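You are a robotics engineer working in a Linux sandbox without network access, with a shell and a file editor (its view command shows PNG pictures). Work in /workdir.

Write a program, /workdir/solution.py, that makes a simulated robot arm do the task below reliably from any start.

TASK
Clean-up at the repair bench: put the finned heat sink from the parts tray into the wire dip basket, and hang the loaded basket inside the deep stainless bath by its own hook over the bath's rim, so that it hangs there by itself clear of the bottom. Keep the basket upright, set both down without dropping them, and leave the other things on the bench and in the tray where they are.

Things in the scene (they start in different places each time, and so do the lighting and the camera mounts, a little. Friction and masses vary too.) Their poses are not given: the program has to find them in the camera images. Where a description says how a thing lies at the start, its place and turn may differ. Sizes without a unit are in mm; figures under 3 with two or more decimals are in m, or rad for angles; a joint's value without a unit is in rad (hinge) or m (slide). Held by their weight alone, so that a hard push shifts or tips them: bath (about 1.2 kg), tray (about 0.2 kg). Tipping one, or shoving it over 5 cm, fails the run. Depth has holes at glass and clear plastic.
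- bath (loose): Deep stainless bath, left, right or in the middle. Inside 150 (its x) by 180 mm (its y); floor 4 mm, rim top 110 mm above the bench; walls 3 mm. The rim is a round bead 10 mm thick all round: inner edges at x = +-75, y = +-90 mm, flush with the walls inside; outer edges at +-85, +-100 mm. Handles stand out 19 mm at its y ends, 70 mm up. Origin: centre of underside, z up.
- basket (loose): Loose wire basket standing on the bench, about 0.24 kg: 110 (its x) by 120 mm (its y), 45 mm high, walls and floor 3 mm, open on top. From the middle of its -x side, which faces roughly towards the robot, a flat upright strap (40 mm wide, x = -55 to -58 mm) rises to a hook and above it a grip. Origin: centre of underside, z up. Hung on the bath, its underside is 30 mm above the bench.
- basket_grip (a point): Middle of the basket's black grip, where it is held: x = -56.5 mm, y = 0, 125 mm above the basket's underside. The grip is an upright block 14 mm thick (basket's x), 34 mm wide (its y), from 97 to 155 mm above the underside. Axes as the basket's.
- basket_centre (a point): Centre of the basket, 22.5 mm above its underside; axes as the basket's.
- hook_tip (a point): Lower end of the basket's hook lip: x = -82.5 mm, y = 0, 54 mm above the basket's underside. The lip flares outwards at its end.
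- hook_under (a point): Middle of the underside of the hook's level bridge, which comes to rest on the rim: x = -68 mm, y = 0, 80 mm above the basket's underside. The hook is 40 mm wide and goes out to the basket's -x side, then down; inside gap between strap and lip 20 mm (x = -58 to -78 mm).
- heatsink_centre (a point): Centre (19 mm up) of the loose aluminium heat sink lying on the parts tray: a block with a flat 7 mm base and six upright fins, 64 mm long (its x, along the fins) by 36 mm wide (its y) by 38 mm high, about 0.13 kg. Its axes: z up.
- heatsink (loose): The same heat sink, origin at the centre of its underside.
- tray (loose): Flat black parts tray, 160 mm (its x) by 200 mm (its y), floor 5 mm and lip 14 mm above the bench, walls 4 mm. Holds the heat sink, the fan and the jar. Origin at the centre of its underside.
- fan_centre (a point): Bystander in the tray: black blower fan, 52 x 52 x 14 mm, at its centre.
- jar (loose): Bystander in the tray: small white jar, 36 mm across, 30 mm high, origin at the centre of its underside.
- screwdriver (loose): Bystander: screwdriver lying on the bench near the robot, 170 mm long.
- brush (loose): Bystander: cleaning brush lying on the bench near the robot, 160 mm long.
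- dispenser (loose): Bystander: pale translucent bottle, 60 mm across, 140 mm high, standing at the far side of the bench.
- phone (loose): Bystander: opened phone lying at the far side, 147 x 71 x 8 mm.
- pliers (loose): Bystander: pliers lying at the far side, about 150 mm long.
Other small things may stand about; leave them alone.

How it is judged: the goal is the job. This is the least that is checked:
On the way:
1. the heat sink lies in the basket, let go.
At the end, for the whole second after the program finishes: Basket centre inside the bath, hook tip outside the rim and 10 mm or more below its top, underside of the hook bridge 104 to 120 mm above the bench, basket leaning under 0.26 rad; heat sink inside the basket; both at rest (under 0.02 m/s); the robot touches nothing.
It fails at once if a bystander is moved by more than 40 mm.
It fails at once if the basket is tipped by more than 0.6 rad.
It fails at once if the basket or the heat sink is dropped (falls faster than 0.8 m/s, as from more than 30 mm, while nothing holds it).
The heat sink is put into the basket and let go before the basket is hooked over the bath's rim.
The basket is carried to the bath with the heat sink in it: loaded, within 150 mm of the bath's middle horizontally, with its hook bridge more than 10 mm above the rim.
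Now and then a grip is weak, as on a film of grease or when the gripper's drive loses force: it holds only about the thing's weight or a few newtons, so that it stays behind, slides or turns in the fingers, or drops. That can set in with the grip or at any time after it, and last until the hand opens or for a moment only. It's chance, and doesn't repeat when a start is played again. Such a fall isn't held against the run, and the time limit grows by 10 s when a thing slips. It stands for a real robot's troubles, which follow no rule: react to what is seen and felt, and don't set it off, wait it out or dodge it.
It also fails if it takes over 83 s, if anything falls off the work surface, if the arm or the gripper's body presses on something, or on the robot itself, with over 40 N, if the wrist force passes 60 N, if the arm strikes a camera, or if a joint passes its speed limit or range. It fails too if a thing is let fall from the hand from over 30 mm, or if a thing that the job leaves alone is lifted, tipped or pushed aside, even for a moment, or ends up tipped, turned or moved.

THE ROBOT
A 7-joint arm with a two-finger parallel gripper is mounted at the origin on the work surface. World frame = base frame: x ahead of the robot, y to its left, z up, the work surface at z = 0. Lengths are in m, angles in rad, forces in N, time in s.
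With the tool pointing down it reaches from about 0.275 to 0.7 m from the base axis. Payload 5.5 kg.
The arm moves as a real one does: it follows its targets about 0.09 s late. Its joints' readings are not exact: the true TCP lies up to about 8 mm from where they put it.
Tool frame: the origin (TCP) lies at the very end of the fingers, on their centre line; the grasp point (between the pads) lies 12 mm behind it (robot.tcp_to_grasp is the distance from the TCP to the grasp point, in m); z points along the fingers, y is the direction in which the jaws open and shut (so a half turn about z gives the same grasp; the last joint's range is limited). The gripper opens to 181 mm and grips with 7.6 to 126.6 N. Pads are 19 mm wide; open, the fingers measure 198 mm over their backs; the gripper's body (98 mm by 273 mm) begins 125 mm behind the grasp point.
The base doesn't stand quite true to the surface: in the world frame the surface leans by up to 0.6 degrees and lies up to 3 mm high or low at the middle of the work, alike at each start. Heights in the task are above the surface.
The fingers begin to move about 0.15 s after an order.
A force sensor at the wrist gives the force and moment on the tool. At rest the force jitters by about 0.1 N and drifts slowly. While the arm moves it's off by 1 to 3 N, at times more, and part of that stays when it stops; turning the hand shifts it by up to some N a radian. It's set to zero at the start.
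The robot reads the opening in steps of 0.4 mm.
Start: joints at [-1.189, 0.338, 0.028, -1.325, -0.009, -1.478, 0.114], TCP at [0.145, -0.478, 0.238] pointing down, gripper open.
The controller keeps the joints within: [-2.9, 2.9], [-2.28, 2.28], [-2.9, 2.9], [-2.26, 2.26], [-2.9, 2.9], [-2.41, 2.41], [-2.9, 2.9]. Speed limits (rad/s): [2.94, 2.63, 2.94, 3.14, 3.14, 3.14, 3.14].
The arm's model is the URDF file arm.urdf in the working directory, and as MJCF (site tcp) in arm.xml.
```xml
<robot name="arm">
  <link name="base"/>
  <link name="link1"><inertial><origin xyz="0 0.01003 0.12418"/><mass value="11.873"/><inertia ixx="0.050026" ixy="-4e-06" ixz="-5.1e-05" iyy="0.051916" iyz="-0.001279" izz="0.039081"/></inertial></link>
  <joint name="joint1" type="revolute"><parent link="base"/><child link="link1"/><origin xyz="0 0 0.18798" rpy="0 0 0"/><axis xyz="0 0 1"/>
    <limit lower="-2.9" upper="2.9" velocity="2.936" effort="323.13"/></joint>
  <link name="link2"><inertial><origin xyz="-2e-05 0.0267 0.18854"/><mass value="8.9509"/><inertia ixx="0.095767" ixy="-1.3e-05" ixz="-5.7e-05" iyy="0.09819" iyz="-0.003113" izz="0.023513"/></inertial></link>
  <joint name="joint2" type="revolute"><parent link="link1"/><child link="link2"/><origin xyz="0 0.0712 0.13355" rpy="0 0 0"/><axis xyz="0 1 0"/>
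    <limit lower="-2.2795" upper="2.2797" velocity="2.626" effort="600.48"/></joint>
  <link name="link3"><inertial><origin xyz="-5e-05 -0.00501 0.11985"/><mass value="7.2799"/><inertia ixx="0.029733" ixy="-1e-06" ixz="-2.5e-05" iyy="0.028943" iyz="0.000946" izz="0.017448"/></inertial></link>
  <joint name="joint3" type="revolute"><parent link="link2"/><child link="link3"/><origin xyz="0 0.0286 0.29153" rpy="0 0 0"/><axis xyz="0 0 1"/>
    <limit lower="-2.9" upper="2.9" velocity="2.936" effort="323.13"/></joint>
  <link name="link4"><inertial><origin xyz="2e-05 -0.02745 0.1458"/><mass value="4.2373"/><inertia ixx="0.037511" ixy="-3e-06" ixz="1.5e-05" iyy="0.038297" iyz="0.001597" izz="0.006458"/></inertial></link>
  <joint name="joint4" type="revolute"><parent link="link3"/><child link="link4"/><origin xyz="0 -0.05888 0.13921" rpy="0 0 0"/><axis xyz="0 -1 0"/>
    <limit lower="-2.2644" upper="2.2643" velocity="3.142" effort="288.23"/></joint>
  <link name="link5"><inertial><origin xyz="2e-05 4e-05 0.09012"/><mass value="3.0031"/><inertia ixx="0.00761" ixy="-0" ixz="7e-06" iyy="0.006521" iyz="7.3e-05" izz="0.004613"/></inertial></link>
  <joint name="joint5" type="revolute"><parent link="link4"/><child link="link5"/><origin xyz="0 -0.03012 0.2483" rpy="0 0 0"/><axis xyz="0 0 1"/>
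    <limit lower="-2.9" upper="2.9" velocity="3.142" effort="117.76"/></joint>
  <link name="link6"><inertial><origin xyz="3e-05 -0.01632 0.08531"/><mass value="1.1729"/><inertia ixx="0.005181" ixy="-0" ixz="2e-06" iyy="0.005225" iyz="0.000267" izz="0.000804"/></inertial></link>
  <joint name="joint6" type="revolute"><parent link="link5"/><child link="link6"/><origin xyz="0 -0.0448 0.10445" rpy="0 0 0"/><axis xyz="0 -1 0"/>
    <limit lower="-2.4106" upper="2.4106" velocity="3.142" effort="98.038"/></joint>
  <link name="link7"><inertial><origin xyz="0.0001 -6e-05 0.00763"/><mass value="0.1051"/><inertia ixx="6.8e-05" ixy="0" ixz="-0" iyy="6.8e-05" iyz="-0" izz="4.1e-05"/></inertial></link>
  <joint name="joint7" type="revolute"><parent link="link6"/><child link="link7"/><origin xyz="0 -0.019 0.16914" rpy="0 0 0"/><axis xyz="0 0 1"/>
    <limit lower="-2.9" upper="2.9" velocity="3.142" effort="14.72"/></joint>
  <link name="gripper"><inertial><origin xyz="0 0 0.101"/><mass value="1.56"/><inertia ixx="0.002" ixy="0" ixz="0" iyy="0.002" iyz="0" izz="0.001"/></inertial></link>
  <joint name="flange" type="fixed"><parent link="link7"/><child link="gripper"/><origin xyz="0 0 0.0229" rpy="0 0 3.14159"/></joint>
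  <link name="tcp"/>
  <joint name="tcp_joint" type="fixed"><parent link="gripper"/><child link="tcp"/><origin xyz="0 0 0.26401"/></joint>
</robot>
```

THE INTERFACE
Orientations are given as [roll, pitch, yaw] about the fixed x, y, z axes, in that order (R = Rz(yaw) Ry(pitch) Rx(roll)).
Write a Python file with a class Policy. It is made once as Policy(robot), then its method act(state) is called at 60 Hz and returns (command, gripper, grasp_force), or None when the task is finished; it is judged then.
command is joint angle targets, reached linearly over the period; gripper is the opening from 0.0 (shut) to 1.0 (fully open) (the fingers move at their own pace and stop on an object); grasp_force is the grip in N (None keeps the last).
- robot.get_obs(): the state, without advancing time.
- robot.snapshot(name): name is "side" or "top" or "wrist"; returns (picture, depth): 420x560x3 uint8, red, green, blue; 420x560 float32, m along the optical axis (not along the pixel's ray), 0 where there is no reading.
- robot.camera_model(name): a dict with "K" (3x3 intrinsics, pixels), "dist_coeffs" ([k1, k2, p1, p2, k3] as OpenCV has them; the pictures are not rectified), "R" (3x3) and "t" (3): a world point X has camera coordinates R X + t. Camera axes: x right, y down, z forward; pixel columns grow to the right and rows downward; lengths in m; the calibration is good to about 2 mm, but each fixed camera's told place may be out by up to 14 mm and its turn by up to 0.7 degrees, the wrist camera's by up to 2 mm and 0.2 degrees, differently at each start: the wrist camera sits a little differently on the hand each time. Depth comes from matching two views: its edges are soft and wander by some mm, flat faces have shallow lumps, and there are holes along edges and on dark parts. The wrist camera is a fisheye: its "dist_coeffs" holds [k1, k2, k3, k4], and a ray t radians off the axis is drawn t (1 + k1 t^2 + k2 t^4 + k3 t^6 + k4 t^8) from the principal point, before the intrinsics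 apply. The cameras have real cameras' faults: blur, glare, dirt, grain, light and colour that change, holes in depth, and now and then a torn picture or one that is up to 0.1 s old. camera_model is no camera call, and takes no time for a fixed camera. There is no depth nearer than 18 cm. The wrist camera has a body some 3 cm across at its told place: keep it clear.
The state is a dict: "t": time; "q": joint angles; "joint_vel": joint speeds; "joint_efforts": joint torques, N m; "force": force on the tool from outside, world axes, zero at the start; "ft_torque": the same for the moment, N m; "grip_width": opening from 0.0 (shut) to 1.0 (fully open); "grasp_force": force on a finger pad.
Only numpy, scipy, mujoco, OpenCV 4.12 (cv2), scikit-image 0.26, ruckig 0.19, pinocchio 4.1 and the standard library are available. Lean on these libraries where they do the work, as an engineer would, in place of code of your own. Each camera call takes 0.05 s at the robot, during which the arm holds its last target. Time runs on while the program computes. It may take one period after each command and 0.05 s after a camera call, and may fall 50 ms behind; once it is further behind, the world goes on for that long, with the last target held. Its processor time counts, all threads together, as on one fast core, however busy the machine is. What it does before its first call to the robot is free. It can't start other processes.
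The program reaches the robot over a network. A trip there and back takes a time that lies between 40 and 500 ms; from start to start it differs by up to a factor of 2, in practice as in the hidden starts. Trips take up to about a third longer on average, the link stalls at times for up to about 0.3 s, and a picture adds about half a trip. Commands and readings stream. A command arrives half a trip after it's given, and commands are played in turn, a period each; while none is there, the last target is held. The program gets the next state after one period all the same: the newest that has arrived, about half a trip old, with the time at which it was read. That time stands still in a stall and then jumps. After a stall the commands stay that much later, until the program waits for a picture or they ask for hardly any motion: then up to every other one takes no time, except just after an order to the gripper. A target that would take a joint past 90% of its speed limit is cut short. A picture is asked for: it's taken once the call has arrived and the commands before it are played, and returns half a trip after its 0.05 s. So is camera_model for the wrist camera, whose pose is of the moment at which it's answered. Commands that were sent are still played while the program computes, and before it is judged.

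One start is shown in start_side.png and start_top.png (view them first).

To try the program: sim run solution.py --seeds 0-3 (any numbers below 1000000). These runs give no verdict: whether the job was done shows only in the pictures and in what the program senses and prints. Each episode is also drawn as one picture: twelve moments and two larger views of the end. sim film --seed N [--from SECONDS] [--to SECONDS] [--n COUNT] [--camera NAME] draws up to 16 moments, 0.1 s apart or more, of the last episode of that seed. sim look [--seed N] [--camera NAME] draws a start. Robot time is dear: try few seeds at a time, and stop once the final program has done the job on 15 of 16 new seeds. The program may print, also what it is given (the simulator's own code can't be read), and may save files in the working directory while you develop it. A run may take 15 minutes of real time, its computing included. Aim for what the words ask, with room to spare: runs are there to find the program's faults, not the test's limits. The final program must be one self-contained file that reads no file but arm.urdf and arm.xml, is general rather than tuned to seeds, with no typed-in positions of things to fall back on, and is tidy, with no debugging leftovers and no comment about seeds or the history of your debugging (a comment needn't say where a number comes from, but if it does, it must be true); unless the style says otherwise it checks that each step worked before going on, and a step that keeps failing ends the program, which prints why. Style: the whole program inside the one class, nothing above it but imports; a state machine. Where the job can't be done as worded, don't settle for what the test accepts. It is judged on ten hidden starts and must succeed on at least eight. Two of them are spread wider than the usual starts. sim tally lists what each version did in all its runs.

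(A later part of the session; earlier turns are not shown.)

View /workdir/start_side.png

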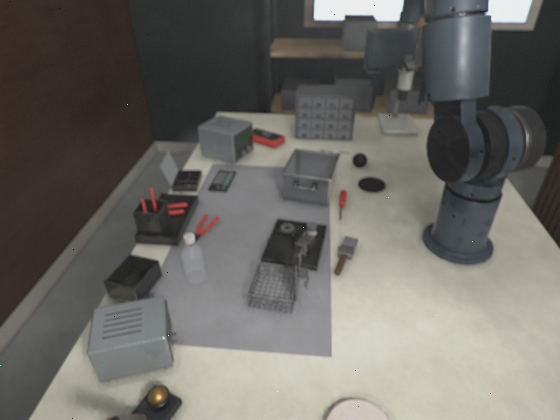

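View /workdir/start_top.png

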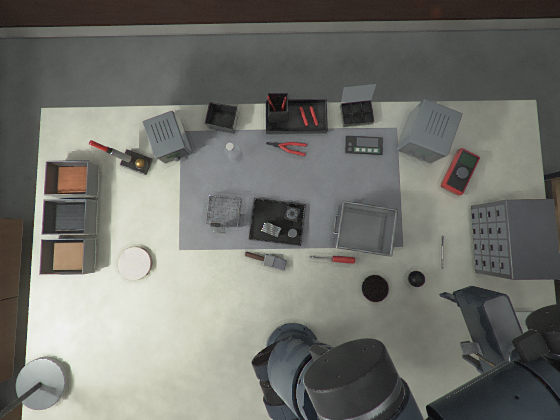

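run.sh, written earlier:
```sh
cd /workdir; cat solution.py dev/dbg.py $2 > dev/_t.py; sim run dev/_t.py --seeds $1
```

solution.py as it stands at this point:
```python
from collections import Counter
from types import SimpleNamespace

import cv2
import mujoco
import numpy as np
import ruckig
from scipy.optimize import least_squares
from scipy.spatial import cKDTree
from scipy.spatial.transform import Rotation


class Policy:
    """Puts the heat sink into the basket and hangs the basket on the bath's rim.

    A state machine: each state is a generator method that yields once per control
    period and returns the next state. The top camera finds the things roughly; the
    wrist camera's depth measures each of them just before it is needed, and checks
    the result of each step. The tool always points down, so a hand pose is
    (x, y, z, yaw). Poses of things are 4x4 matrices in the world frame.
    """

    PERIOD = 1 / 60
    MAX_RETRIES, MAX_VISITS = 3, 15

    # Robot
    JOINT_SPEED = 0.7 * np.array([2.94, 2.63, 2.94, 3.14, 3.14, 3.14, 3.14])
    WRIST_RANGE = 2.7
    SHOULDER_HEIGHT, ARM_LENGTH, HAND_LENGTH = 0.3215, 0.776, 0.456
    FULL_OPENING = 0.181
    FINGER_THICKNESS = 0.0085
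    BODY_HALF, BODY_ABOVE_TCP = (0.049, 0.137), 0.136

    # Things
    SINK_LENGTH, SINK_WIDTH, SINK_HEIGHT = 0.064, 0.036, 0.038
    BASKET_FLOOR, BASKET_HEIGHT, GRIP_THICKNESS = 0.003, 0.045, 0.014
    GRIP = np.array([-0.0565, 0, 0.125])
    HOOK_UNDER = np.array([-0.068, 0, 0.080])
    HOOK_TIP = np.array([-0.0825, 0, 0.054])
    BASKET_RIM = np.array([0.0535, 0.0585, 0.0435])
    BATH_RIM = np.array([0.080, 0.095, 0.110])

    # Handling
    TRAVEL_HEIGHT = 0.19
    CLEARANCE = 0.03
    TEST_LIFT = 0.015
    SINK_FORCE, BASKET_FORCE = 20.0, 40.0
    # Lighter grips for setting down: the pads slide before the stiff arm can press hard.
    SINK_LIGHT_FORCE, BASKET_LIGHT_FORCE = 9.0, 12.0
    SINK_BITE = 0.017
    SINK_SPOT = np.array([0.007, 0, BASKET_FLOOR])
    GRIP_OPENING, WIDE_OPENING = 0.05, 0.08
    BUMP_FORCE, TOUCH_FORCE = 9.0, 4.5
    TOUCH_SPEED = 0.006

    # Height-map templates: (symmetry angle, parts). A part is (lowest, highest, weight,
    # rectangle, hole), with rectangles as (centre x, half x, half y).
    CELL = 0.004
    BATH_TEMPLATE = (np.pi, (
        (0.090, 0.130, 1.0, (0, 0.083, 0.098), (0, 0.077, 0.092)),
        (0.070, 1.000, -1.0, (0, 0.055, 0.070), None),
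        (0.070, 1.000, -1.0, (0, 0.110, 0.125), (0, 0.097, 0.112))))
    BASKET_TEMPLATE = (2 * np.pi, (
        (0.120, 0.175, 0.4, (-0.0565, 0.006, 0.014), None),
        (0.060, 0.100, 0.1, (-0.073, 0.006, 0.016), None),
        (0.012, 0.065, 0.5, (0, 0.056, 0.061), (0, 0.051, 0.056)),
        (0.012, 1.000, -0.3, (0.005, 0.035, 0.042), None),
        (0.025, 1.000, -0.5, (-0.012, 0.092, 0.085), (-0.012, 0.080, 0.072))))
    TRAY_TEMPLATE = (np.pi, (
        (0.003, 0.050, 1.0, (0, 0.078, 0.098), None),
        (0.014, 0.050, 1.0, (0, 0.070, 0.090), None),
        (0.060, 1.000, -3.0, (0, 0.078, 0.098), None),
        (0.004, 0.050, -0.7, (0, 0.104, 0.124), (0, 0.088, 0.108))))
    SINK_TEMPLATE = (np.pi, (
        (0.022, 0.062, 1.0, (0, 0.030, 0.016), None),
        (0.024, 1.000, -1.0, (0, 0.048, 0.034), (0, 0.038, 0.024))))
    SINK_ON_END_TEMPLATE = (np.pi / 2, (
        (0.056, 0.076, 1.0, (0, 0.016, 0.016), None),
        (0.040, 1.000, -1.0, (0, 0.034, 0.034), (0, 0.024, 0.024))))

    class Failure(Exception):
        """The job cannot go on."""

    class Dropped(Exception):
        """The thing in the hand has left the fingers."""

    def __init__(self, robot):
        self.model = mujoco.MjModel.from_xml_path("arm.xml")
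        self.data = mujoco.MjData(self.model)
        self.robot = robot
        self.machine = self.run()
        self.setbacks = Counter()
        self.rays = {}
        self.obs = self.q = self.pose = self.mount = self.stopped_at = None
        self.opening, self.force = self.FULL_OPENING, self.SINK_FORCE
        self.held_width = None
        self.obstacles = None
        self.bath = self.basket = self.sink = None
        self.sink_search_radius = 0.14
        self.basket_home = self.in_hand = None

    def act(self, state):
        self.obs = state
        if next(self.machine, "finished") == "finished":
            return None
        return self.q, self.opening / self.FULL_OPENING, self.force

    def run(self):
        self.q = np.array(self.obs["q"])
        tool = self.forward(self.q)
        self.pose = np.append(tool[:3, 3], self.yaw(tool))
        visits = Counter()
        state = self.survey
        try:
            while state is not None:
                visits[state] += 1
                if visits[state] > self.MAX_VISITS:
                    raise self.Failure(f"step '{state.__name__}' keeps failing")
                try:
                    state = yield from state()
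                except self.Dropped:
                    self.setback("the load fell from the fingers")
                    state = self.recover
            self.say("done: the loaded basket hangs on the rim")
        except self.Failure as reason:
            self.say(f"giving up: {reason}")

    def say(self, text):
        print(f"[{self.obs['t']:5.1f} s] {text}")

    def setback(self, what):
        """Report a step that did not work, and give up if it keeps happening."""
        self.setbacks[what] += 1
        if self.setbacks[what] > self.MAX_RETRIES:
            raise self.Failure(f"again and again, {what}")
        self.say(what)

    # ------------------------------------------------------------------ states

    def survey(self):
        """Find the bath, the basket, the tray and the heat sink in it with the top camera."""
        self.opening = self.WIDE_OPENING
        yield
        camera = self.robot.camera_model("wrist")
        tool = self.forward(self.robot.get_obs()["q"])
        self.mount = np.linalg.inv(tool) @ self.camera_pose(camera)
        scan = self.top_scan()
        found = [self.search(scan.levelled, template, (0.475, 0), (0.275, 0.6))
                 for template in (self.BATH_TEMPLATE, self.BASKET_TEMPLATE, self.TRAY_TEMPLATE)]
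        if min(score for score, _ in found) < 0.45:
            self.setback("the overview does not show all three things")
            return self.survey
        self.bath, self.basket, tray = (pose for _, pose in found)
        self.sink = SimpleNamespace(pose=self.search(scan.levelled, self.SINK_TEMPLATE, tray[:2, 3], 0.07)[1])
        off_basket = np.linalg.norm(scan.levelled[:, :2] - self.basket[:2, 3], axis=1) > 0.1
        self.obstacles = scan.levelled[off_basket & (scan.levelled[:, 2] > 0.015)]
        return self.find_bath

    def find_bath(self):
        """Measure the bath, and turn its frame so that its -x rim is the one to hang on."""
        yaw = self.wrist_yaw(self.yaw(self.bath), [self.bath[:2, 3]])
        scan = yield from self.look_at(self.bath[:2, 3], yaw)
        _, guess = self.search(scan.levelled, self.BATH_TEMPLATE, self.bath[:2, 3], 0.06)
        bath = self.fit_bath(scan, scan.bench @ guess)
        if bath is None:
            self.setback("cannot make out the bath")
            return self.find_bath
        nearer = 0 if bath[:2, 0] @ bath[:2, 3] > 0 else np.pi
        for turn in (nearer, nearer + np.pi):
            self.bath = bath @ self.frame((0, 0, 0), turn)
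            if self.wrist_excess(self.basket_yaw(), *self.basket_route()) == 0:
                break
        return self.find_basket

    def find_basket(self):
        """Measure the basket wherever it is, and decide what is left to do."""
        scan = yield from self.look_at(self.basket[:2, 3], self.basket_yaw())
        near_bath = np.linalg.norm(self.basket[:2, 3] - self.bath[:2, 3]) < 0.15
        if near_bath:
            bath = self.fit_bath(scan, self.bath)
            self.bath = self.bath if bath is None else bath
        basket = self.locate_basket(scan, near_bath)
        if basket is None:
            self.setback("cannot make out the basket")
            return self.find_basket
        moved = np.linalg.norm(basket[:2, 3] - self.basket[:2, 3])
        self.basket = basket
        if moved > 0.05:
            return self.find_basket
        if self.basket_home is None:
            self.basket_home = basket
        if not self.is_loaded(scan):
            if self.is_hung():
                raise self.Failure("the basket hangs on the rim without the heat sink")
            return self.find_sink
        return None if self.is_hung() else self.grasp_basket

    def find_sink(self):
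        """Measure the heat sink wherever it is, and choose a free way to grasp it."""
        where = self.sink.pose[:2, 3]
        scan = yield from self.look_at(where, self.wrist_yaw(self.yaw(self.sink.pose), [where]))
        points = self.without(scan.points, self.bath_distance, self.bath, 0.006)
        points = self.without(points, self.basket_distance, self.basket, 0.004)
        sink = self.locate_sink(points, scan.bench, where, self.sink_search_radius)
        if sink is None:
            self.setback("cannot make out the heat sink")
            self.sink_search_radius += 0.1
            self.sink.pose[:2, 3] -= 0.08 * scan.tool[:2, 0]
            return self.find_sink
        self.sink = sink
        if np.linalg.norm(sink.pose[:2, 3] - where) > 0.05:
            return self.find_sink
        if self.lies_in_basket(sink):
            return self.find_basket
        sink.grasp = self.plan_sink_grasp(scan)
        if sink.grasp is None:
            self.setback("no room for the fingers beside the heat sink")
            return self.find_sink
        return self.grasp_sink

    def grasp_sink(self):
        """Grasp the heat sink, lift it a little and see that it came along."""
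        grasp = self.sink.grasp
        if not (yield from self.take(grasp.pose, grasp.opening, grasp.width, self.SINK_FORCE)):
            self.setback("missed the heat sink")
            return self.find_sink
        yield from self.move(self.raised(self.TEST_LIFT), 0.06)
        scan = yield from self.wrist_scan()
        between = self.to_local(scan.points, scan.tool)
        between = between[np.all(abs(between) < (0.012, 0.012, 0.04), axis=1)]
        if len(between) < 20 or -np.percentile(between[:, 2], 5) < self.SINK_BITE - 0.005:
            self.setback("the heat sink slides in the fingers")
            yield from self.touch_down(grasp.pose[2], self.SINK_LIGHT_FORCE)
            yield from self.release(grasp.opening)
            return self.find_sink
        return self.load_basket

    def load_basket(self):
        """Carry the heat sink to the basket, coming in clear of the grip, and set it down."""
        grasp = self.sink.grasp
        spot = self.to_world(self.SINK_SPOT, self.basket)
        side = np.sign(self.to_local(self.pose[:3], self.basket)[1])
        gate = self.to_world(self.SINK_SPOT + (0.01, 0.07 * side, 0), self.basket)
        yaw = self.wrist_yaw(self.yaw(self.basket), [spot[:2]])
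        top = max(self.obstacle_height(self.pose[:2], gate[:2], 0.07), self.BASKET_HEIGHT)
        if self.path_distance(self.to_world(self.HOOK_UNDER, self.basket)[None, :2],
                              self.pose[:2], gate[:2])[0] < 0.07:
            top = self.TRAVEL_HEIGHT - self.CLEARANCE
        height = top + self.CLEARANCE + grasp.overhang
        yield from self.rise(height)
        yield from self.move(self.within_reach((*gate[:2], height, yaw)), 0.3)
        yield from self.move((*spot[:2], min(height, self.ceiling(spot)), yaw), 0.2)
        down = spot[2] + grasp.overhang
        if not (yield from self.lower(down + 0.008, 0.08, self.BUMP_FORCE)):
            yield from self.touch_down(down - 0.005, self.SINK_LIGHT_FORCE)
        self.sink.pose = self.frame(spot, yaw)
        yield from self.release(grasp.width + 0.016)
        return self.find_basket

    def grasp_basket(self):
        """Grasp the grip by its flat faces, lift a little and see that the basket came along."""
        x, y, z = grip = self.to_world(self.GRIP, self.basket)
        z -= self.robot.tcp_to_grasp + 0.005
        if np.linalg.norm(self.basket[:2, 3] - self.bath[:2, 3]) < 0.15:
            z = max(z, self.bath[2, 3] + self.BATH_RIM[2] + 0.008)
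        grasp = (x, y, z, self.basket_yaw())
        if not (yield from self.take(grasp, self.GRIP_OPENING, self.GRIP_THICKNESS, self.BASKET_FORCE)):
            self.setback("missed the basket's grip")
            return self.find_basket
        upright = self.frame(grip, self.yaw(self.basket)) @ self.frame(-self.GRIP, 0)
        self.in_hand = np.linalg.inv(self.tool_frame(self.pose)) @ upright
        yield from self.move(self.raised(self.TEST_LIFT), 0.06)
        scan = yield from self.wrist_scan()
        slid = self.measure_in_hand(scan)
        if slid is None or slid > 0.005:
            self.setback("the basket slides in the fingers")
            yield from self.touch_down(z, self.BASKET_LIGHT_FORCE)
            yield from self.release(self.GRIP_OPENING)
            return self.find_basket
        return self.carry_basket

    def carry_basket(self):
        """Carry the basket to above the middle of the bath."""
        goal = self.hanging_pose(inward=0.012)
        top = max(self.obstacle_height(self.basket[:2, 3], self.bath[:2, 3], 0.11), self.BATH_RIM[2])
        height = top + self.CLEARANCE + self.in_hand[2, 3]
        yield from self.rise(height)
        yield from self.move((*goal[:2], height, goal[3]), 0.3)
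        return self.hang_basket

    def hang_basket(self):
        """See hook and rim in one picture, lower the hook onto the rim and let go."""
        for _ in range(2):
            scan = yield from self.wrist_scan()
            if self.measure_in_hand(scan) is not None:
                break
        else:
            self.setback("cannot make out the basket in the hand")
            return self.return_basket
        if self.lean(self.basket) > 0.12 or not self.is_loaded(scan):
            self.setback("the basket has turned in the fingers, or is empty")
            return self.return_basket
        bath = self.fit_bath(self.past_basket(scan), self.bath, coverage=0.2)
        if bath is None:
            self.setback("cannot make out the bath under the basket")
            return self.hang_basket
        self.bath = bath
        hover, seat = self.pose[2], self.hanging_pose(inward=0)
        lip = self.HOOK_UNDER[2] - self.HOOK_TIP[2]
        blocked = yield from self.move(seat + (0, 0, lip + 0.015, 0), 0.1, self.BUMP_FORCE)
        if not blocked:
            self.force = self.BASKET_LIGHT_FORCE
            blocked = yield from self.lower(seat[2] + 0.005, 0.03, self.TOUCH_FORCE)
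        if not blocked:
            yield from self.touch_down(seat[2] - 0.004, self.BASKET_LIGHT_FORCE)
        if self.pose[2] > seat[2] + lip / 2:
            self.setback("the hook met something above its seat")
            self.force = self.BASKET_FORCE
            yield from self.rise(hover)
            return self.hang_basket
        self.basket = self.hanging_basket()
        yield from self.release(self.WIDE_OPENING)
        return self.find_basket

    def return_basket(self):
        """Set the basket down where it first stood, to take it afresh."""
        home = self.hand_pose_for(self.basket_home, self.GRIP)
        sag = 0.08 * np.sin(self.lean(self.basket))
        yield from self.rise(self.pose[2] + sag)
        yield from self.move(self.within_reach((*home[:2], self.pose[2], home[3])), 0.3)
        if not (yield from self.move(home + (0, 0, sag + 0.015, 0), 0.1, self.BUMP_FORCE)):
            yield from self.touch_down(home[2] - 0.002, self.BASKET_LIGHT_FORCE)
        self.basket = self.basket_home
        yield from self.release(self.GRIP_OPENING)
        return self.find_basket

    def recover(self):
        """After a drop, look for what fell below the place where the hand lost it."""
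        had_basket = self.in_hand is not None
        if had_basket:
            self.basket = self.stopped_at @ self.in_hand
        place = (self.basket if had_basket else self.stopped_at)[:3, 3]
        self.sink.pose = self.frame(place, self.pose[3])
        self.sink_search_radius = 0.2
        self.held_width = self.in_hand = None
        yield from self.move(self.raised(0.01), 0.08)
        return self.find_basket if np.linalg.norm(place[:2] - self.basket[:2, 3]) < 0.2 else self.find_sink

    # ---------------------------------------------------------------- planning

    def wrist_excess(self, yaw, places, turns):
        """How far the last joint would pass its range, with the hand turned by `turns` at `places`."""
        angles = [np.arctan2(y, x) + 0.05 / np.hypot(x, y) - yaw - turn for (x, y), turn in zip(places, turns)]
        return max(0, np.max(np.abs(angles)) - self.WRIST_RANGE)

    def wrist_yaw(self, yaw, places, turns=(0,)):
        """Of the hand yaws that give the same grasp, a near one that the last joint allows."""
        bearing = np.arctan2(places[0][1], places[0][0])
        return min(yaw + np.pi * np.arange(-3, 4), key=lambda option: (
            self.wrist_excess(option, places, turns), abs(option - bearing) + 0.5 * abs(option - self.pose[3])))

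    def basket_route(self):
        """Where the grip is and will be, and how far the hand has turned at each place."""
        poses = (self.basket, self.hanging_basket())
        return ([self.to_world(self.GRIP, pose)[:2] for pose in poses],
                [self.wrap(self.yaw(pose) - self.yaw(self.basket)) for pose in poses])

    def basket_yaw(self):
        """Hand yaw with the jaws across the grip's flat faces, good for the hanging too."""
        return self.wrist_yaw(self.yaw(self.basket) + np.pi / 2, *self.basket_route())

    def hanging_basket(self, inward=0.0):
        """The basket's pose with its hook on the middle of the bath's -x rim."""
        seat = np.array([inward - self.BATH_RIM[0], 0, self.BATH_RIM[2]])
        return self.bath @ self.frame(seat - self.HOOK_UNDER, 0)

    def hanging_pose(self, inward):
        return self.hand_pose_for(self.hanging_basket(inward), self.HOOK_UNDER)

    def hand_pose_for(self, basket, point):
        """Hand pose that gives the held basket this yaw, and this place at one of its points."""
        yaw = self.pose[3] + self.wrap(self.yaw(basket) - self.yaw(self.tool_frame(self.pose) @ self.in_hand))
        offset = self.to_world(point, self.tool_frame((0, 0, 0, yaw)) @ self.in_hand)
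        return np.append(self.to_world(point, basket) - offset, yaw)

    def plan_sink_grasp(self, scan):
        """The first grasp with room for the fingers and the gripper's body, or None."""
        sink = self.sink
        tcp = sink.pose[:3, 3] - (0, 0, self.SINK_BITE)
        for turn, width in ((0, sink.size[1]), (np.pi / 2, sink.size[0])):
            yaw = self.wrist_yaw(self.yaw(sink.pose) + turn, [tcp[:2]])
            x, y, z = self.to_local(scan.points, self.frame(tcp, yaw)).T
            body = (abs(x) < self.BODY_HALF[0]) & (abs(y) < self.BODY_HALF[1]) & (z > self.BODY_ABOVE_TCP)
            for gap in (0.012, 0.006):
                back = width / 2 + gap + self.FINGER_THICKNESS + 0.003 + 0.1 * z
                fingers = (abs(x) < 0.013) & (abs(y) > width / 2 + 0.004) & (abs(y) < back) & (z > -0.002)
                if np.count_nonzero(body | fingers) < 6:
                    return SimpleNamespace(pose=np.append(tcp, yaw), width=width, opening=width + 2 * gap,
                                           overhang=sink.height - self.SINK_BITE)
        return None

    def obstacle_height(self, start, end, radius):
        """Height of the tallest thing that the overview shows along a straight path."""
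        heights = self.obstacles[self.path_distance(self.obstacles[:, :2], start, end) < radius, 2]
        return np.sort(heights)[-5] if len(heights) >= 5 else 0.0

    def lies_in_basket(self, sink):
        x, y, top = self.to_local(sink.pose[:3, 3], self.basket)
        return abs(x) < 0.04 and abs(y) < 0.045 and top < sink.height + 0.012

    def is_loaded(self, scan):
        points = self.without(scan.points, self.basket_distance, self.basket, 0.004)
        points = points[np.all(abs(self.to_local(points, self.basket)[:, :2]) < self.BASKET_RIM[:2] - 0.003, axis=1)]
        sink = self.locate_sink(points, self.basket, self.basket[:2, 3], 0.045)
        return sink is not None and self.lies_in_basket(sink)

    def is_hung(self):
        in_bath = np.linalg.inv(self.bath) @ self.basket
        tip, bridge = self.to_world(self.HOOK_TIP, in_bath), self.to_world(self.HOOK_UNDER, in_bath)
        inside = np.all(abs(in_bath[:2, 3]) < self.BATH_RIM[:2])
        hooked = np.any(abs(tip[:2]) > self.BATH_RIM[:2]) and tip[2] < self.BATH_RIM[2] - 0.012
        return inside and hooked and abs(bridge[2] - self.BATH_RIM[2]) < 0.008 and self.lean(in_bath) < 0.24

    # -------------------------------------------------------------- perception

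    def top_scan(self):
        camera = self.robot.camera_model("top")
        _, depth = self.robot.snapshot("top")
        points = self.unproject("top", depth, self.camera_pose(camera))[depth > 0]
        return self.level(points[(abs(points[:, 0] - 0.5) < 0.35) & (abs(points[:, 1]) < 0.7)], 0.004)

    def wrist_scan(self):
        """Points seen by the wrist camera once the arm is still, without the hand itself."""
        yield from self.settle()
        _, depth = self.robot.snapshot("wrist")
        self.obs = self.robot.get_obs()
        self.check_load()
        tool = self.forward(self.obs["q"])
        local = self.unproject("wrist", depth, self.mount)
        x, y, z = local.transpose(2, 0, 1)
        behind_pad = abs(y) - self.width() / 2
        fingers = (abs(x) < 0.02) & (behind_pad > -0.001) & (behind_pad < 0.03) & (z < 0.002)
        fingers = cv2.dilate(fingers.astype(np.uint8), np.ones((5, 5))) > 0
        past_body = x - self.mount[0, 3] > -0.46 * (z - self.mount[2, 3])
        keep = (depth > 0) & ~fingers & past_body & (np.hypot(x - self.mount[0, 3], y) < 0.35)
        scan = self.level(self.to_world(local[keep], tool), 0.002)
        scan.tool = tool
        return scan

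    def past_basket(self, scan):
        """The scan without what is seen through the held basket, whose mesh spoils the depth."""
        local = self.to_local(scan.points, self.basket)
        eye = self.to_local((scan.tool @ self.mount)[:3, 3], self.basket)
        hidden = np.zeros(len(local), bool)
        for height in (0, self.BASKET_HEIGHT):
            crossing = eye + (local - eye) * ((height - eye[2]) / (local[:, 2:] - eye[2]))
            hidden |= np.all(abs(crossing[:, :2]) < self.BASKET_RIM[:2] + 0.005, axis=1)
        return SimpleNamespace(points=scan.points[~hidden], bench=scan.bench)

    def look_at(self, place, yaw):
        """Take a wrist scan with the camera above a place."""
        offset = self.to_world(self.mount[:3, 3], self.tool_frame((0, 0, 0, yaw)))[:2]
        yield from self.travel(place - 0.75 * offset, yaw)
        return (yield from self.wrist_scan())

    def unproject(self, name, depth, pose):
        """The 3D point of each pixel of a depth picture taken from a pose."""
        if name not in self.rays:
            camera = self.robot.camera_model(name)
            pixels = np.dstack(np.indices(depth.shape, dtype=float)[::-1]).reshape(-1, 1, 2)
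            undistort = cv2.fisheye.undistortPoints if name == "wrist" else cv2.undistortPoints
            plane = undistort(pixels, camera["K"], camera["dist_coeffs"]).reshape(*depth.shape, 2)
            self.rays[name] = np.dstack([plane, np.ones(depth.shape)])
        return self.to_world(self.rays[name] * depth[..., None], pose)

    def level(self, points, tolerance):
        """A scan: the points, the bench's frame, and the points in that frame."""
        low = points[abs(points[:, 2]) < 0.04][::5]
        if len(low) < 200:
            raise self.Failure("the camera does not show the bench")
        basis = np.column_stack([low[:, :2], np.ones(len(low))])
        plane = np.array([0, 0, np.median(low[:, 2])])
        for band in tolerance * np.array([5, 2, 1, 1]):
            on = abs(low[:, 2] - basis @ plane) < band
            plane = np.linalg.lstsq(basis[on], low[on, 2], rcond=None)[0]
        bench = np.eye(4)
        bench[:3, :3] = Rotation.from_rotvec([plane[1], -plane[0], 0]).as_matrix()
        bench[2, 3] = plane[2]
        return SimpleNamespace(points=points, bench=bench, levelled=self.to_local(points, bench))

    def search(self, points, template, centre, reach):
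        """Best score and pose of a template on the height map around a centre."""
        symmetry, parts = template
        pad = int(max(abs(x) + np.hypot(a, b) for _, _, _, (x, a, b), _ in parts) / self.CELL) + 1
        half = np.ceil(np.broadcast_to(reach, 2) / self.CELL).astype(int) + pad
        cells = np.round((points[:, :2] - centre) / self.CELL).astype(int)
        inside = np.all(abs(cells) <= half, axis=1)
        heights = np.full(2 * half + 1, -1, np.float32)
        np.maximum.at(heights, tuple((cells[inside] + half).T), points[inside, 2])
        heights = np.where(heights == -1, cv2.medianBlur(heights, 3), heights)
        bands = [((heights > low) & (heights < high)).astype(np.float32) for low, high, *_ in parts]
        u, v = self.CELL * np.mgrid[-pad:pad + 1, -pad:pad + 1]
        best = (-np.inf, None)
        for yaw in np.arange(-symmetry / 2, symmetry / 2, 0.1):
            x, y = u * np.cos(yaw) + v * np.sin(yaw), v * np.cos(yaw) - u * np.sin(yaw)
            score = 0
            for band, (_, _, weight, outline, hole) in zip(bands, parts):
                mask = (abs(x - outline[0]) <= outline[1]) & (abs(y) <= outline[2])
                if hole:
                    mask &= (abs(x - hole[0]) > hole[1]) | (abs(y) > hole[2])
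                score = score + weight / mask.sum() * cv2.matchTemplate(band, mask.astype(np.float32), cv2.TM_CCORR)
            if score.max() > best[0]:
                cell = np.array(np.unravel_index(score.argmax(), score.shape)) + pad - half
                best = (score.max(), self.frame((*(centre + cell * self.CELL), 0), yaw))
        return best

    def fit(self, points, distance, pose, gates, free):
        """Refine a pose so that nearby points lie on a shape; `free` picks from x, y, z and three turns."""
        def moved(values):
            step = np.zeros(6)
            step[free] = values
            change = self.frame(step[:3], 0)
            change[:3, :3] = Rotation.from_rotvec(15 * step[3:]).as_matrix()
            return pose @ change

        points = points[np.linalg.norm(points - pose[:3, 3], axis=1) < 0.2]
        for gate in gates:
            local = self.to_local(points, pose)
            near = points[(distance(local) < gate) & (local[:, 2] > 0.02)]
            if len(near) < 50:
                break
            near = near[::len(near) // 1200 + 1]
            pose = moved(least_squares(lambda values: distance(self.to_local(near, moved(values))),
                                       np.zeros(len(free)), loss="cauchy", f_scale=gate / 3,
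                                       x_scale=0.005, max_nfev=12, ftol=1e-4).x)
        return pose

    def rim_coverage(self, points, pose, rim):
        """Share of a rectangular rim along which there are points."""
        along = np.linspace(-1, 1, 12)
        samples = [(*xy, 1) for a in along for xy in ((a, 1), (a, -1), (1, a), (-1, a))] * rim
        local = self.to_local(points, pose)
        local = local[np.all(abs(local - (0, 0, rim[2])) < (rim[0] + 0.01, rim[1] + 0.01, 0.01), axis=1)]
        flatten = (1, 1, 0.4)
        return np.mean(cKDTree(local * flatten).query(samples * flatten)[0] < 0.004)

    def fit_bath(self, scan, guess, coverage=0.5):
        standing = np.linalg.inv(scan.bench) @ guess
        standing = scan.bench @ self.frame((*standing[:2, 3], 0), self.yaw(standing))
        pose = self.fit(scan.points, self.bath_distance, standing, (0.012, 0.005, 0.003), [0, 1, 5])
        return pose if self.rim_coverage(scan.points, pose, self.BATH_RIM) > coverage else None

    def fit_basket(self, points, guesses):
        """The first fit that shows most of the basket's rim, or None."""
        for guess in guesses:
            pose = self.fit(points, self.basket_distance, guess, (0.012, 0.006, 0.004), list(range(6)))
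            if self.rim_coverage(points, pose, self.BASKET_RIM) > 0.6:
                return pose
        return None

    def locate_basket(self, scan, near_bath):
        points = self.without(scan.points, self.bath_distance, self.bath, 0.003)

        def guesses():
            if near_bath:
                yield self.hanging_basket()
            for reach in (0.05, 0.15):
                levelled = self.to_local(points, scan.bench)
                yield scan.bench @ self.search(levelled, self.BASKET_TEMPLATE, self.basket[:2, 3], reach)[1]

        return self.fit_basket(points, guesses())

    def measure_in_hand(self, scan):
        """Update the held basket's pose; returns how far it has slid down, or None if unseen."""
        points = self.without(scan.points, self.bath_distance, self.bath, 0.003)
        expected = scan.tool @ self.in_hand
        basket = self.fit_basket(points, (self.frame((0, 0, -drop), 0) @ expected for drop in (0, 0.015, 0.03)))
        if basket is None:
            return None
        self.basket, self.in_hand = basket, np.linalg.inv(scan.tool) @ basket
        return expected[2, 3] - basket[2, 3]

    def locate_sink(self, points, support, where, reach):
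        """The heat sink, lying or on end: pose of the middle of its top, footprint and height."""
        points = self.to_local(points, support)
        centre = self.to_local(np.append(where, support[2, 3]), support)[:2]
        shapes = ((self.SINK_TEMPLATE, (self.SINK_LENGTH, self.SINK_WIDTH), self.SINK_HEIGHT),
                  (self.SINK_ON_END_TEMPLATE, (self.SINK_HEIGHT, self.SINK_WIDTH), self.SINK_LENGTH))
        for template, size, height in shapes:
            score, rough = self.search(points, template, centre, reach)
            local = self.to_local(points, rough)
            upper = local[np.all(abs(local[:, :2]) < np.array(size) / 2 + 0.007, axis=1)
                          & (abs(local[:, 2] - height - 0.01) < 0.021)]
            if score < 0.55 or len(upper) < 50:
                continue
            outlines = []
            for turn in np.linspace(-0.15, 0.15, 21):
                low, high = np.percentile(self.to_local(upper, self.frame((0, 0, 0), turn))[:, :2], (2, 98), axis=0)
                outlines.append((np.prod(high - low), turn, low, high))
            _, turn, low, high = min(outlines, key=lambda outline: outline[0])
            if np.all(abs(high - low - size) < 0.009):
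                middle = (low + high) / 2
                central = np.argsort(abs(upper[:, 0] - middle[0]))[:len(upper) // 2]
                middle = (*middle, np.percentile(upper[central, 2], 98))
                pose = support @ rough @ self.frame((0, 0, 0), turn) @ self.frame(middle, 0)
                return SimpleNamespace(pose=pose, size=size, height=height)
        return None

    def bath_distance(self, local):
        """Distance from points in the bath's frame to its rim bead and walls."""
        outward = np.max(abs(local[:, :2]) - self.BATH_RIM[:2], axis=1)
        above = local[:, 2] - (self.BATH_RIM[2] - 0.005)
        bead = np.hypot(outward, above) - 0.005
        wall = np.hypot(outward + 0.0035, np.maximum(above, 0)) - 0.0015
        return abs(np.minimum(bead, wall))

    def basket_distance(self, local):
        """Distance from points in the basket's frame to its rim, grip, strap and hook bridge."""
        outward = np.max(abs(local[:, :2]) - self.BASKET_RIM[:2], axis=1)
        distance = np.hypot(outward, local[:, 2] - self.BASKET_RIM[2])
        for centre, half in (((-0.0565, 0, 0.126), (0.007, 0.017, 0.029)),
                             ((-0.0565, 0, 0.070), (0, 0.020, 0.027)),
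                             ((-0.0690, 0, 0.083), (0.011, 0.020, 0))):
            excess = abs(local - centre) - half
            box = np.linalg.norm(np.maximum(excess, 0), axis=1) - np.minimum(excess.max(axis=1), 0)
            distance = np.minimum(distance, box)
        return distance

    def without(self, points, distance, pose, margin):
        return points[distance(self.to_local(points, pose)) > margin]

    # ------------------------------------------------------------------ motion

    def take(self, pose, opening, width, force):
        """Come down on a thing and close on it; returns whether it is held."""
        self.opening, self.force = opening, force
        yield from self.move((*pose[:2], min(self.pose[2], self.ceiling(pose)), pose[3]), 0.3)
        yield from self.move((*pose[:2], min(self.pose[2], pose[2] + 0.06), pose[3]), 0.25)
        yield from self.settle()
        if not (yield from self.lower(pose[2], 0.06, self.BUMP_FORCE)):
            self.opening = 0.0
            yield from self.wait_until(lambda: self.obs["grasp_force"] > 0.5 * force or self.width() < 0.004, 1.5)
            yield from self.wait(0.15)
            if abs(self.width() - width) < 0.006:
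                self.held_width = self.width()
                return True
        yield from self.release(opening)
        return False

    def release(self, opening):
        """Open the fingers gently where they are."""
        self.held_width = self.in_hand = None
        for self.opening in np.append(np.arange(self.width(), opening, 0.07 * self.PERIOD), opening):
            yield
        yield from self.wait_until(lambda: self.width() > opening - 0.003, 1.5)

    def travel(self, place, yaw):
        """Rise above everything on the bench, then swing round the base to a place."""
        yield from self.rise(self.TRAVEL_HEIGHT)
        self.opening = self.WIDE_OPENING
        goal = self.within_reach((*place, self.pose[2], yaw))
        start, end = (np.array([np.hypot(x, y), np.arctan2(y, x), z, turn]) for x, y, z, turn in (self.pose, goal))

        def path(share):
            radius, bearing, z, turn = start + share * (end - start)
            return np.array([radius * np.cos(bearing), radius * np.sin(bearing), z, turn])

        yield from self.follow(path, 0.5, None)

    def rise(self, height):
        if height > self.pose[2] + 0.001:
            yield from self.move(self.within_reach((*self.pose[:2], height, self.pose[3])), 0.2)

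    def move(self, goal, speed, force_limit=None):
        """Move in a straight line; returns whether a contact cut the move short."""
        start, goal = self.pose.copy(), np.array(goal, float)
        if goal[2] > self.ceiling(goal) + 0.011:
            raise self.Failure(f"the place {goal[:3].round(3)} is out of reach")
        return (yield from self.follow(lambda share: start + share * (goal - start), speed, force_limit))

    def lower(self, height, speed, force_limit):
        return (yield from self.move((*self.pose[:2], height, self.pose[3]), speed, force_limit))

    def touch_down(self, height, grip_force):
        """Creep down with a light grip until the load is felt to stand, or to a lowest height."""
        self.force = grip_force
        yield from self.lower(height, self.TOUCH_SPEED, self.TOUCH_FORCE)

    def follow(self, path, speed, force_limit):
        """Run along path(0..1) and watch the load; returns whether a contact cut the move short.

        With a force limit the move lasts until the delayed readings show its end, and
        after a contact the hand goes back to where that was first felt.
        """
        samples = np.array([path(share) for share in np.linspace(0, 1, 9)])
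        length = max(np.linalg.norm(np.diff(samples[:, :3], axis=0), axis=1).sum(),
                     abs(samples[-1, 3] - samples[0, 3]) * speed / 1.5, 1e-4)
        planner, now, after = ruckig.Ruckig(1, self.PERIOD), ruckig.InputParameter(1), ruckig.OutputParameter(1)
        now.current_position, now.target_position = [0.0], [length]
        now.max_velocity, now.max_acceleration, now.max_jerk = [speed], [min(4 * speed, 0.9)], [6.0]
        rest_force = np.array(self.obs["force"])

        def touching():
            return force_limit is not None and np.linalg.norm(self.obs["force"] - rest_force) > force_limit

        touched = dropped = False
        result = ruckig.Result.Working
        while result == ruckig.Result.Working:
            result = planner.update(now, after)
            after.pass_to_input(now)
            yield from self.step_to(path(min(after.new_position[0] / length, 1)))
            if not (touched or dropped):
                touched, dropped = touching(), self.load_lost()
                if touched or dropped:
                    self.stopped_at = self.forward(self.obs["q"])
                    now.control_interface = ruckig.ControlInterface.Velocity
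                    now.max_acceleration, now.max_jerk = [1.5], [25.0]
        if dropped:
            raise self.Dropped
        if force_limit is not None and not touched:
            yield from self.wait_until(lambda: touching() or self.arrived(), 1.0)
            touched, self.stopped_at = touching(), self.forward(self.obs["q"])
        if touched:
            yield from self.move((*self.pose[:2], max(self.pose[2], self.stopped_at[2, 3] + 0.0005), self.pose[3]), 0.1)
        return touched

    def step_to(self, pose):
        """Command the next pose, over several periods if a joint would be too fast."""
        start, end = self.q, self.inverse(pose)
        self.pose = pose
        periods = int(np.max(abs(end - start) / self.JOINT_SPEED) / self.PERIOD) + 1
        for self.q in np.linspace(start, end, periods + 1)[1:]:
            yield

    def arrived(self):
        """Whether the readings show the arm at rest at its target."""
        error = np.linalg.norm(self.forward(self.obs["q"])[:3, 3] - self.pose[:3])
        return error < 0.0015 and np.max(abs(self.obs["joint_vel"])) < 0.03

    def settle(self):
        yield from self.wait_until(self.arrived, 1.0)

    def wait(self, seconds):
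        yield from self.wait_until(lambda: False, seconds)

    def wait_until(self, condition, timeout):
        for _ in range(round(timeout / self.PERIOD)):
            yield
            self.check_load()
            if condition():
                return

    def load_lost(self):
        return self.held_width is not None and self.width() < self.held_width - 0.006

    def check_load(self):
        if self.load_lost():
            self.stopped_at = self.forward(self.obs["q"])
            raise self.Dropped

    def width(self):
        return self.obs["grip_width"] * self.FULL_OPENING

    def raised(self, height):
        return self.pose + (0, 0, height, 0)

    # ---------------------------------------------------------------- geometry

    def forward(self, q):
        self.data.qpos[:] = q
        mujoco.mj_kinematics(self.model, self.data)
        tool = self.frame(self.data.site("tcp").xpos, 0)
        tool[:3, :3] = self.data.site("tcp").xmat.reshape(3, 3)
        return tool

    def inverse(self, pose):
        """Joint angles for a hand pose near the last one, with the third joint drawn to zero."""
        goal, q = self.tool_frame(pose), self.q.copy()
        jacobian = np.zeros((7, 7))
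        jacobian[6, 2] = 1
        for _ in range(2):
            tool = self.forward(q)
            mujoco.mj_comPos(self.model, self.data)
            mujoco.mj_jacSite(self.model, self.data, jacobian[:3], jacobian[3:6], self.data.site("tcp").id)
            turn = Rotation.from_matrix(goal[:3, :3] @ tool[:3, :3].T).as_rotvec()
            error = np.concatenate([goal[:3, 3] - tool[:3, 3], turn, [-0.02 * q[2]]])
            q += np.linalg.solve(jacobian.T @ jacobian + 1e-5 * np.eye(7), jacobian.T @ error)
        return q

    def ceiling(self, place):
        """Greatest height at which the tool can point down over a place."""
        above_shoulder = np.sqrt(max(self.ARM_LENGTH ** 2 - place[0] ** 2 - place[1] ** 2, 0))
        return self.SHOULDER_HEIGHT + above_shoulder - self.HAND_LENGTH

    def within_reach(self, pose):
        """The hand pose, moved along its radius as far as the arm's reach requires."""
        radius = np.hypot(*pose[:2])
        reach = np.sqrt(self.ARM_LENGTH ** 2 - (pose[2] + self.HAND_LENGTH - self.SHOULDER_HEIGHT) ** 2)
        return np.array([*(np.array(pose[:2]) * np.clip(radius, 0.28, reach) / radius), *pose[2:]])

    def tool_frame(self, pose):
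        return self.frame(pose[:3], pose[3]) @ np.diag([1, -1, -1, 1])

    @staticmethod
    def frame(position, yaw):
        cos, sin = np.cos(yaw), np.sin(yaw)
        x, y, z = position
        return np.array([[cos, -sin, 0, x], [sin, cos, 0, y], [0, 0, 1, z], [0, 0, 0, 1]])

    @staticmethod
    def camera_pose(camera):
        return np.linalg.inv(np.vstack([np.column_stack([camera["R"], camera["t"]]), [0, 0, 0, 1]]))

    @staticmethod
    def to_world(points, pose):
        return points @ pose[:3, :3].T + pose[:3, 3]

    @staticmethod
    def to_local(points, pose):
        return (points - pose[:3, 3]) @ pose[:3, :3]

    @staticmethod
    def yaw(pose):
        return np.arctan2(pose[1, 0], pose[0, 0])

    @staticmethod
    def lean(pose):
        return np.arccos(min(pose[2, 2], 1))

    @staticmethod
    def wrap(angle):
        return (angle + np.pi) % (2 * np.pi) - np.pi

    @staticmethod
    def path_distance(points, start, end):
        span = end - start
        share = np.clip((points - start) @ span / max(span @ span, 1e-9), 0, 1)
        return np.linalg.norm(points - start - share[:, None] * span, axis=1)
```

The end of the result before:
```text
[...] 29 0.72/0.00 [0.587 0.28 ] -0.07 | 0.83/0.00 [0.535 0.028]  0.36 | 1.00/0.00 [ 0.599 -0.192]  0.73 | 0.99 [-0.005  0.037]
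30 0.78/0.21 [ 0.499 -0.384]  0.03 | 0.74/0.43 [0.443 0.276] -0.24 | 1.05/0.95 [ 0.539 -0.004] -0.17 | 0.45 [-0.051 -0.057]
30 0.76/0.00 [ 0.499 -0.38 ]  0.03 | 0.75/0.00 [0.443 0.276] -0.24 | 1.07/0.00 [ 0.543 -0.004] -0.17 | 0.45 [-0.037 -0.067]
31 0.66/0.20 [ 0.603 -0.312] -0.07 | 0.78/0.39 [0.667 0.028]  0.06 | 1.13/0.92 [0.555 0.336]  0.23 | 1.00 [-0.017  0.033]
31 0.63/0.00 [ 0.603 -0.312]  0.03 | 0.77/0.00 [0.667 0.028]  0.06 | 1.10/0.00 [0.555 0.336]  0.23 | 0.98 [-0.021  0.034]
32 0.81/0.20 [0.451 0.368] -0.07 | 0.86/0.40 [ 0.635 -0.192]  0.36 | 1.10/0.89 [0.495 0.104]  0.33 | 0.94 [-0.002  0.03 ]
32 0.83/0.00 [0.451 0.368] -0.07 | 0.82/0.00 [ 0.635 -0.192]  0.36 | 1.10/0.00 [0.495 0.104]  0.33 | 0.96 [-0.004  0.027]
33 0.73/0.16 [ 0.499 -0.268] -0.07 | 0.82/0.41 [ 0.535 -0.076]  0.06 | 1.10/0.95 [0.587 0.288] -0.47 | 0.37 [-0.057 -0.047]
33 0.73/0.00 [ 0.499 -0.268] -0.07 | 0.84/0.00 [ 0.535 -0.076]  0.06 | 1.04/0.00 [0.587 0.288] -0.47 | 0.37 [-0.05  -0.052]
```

```bash
cd /workdir; cat > dev/tops3.py <<'E'
import sys,pickle,glob,time;sys.path.insert(0,'.')
from solution import *
np.set_printoptions(precision=2,suppress=True,linewidth=170)
TT=[Policy.TRAY_TEMPLATE,(np.pi,((.003,.012,1,(0,.078,.098),None),(.012,.05,.6,(0,.07,.09),None),(.06,1,-3,(0,.078,.098),None),(.004,.05,-.7,(0,.104,.124),(0,.088,.108)))),
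(np.pi,((.003,.05,1,(0,.078,.098),None),(.003,.018,.5,(0,.08,.1),(0,.068,.088)),(.06,1,-3,(0,.078,.098),None),(.004,.05,-.7,(0,.104,.124),(0,.088,.108))))]
for n,l in enumerate(open('data/tops.txt')):
    D=pickle.load(open('data/t_%06d.pkl'%int(l.split()[0]),'rb'))
    class R:
        def camera_model(_,n): return D['m']
        def snapshot(_,n): return D['top'][0]
    s=Policy(R());scan=s.top_scan();o=[]
    for t in TT:
        sc,p=s.search(scan.levelled,t,(.475,0),(.275,.6));P=scan.levelled
        s2,p2=s.search(P[np.linalg.norm(P[:,:2]-p[:2,3],axis=1)>.11],t,(.475,0),(.275,.6))
        o.append('%.2f/%.2f %s %s'%(sc,s2,p[:2,3],p2[:2,3]))
    print(n+4,' | '.join(o))
E
python dev/tops3.py
```

```text
4 1.01/0.86 [ 0.55 -0.21] [0.33 0.58] | 0.71/0.39 [ 0.55 -0.21] [0.33 0.58] | 1.21/0.62 [ 0.55 -0.21] [0.29 0.58]
5 1.05/0.94 [0.5 0.1] [0.36 0.6 ] | 0.76/0.42 [0.5 0.1] [0.36 0.6 ] | 1.25/0.66 [0.5  0.11] [0.37 0.58]
6 1.03/0.92 [ 0.69 -0.08] [0.32 0.6 ] | 0.72/0.40 [ 0.69 -0.08] [0.32 0.6 ] | 1.22/0.64 [ 0.69 -0.08] [0.36 0.6 ]
7 1.09/0.94 [0.51 0.26] [0.34 0.58] | 0.76/0.45 [0.51 0.26] [0.34 0.58] | 1.28/0.74 [0.51 0.26] [0.29 0.56]
8 1.03/0.93 [0.59 0.04] [0.36 0.6 ] | 0.72/0.41 [0.59 0.04] [0.36 0.6 ] | 1.23/0.66 [0.59 0.04] [0.38 0.58]
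9 1.07/0.92 [0.62 0.19] [0.33 0.58] | 0.77/0.42 [0.62 0.19] [0.33 0.58] | 1.28/0.68 [0.62 0.19] [0.31 0.59]
10 1.08/0.93 [0.5  0.31] [0.3  0.59] | 0.76/0.41 [0.5  0.31] [0.3  0.59] | 1.27/0.66 [0.5  0.31] [0.3  0.57]
11 1.04/0.70 [0.41 0.1 ] [ 0.61 -0.6 ] | 0.73/0.38 [0.41 0.1 ] [ 0.75 -0.27] | 1.25/0.52 [0.41 0.1 ] [ 0.67 -0.29]
12 1.09/0.75 [0.45 0.42] [ 0.64 -0.6 ] | 0.77/0.40 [0.45 0.42] [ 0.74 -0.29] | 1.30/0.54 [0.45 0.42] [ 0.73 -0.3 ]
13 1.11/0.90 [0.53 0.26] [0.35 0.6 ] | 0.79/0.39 [0.53 0.26] [0.35 0.6 ] | 1.31/0.62 [0.53 0.26] [0.3  0.59]
14 1.10/0.91 [0.48 0.2 ] [0.34 0.6 ] | 0.78/0.42 [0.48 0.2 ] [0.34 0.6 ] | 1.29/0.66 [0.48 0.19] [0.36 0.6 ]
15 1.02/0.90 [0.61 0.06] [0.35 0.6 ] | 0.71/0.41 [0.61 0.06] [0.35 0.6 ] | 1.19/0.63 [0.61 0.06] [0.37 0.6 ]
16 1.03/0.87 [0.59 0.35] [0.32 0.58] | 0.72/0.39 [0.59 0.35] [0.32 0.58] | 1.21/0.63 [0.59 0.35] [0.28 0.58]
17 1.02/0.94 [ 0.5  -0.11] [0.3  0.59] | 0.71/0.43 [ 0.5 -0.1] [0.3  0.59] | 1.21/0.69 [ 0.5 -0.1] [0.31 0.56]
18 1.05/0.86 [ 0.55 -0.02] [0.34 0.59] | 0.73/0.37 [ 0.55 -0.02] [0.34 0.59] | 1.22/0.58 [ 0.55 -0.03] [0.38 0.59]
19 1.08/0.87 [0.53 0.32] [0.32 0.6 ] | 0.77/0.40 [0.53 0.32] [ 0.75 -0.25] | 1.30/0.64 [0.53 0.32] [0.31 0.57]
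20 1.01/0.95 [ 0.43 -0.09] [0.31 0.56] | 0.71/0.42 [ 0.44 -0.09] [0.31 0.56] | 1.18/0.68 [ 0.43 -0.09] [0.33 0.54]
21 1.07/0.93 [ 0.62 -0.07] [0.33 0.6 ] | 0.76/0.39 [ 0.62 -0.07] [0.33 0.6 ] | 1.25/0.64 [ 0.62 -0.07] [0.34 0.56]
22 1.10/0.87 [0.57 0.04] [0.31 0.59] | 0.78/0.39 [0.57 0.04] [0.31 0.59] | 1.30/0.64 [0.57 0.04] [0.28 0.59]
23 1.10/0.92 [ 0.46 -0.28] [0.31 0.6 ] | 0.79/0.42 [ 0.46 -0.28] [0.31 0.6 ] | 1.31/0.67 [ 0.46 -0.28] [0.29 0.6 ]
24 1.08/0.95 [ 0.59 -0.18] [0.32 0.6 ] | 0.76/0.43 [ 0.59 -0.18] [0.32 0.6 ] | 1.26/0.64 [ 0.59 -0.18] [0.28 0.58]
25 1.13/0.89 [0.49 0.2 ] [0.34 0.6 ] | 0.82/0.40 [0.49 0.2 ] [ 0.73 -0.26] | 1.36/0.65 [0.49 0.2 ] [0.36 0.58]
26 1.08/0.88 [0.51 0.18] [0.31 0.6 ] | 0.76/0.41 [0.51 0.18] [0.31 0.6 ] | 1.30/0.68 [0.51 0.18] [0.27 0.6 ]
27 1.03/0.94 [ 0.56 -0.18] [0.31 0.6 ] | 0.76/0.42 [ 0.56 -0.18] [0.31 0.6 ] | 1.24/0.68 [ 0.56 -0.18] [0.29 0.59]
28 1.05/0.89 [0.47 0.33] [0.31 0.6 ] | 0.73/0.41 [0.47 0.33] [0.31 0.6 ] | 1.28/0.65 [0.47 0.33] [0.29 0.58]
29 1.04/0.91 [ 0.6  -0.19] [0.3  0.59] | 0.75/0.40 [ 0.6  -0.19] [0.3  0.59] | 1.24/0.63 [ 0.6  -0.19] [0.28 0.59]
30 1.05/0.95 [ 0.54 -0.  ] [0.32 0.59] | 0.76/0.43 [ 0.54 -0.  ] [0.32 0.59] | 1.24/0.68 [ 0.54 -0.  ] [0.35 0.58]
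31 1.13/0.92 [0.55 0.34] [0.31 0.6 ] | 0.79/0.39 [0.55 0.34] [0.31 0.6 ] | 1.32/0.63 [0.55 0.34] [0.3  0.59]
32 1.10/0.89 [0.49 0.1 ] [0.3 0.6] | 0.78/0.41 [0.49 0.1 ] [ 0.72 -0.28] | 1.32/0.64 [0.49 0.1 ] [0.3  0.58]
33 1.10/0.95 [0.59 0.29] [0.32 0.6 ] | 0.79/0.43 [0.59 0.29] [0.32 0.6 ] | 1.33/0.65 [0.59 0.29] [0.28 0.6 ]
```

```bash
cd /workdir; sed -i 's/(0.014, 0.050, 1.0, (0, 0.070, 0.090), None),/(0.003, 0.018, 0.5, (0, 0.080, 0.100), (0, 0.068, 0.088)),/; s/for score, _ in found) < 0.45/for score, _ in found) < 0.4/' solution.py; bash dev/run.sh 4-9 | grep -v drawn
```

```text
seed 4: ran (43.78 s, 1.56 s of it while the program computed)
  peaks (forces smoothed over 0.04 s; joint_speed as a share of its limit): {'wrist_N': 27.91, 'joint_speed': 0.57}
  printed:
    final: tip [-92.9   1.7  84.9] bridge [-74.7   1.6 108.5] lean 0.147 bath moved [ 0.6 -1.3]
    [ 42.2 s] done: the loaded basket hangs on the rim
    survey@0.0 find_bath@0.0 find_basket@4.2 find_sink@6.6 grasp_sink@8.7 load_basket@14.2 find_basket@21.0 grasp_basket@24.7 carry_basket@30.5 hang_basket@33.0 find_basket@40.2 data/r_276092.pkl
seed 5: ran (51.0 s, 1.6 s of it while the program computed)
  peaks (forces smoothed over 0.04 s; joint_speed as a share of its limit): {'wrist_N': 18.37, 'joint_speed': 0.52}
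  printed:
    [ 12.8 s] the heat sink slides in the fingers
    final: tip [-92.4   1.7  85.3] bridge [-74.2   1.5 108.9] lean 0.148 bath moved [-0.6  2.4]
    [ 49.5 s] done: the loaded basket hangs on the rim
    survey@0.0 find_bath@0.0 find_basket@2.9 find_sink@5.6 grasp_sink@7.6 find_sink@14.4 grasp_sink@17.1 load_basket@22.0 find_basket@29.1 grasp_basket@32.5 carry_basket@37.6 hang_basket@41.5 find_basket@47.6 data/r_189202.pkl
seed 6: ran (42.78 s, 1.55 s of it while the program computed)
  peaks (forces smoothed over 0.04 s; joint_speed as a share of its limit): {'wrist_N': 24.93, 'joint_speed': 0.51}
  printed:
    final: tip [-92.5   0.   84.9] bridge [-74.4  -0.  108.5] lean 0.147 bath moved [ 0.8 -0.1]
    [ 41.2 s] done: the loaded basket hangs on the rim
    survey@0.0 find_bath@0.0 find_basket@3.1 find_sink@5.5 grasp_sink@7.5 load_basket@13.1 find_basket@20.0 grasp_basket@23.7 carry_basket@28.8 hang_basket@32.2 find_basket@39.1 data/r_964162.pkl
seed 7: ran (39.01 s, 1.66 s of it while the program computed)
  peaks (forces smoothed over 0.04 s; joint_speed as a share of its limit): {'wrist_N': 18.95, 'joint_speed': 0.64}
  printed:
    final: tip [-93.    0.4  85.3] bridge [-74.8   0.3 108.8] lean 0.149 bath moved [ 0.1 -0.4]
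    [ 37.5 s] done: the loaded basket hangs on the rim
    survey@0.0 find_bath@0.0 find_basket@2.9 find_sink@4.9 grasp_sink@6.9 load_basket@12.2 find_basket@19.1 grasp_basket@22.6 carry_basket@27.3 hang_basket@29.6 find_basket@35.7 data/r_201051.pkl
seed 8: ran (42.94 s, 1.62 s of it while the program computed)
  peaks (forces smoothed over 0.04 s; joint_speed as a share of its limit): {'wrist_N': 19.33, 'joint_speed': 0.5}
  printed:
    final: tip [-92.5   0.7  85.4] bridge [-74.3   0.5 108.9] lean 0.15 bath moved [-0.1  0.2]
    [ 41.4 s] done: the loaded basket hangs on the rim
    survey@0.0 find_bath@0.0 find_basket@4.2 find_sink@6.8 grasp_sink@9.1 load_basket@14.0 find_basket@21.5 grasp_basket@24.9 carry_basket@29.7 hang_basket@33.5 find_basket@39.5 data/r_947968.pkl
seed 9: ran (50.46 s, 1.94 s of it while the program computed)
  peaks (forces smoothed over 0.04 s; joint_speed as a share of its limit): {'wrist_N': 18.37, 'joint_speed': 0.64}
  printed:
    [  7.3 s] no room for the fingers beside the heat sink
    [ 29.9 s] the basket slides in the fingers
    final: tip [-92.6   0.8  85.4] bridge [-74.4   0.7 108.9] lean 0.151 bath moved [-2.9 -0.7]
    [ 48.9 s] done: the loaded basket hangs on the rim
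    survey@0.0 find_bath@0.0 find_basket@2.9 find_sink@5.1 find_sink@7.3 grasp_sink@8.4 load_basket@13.7 find_basket@20.8 grasp_basket@24.3 find_basket@31.9 grasp_basket@33.8 carry_basket@38.7 hang_basket@41.0 find_basket@47.1 data/r_264739.pkl
6 run
```

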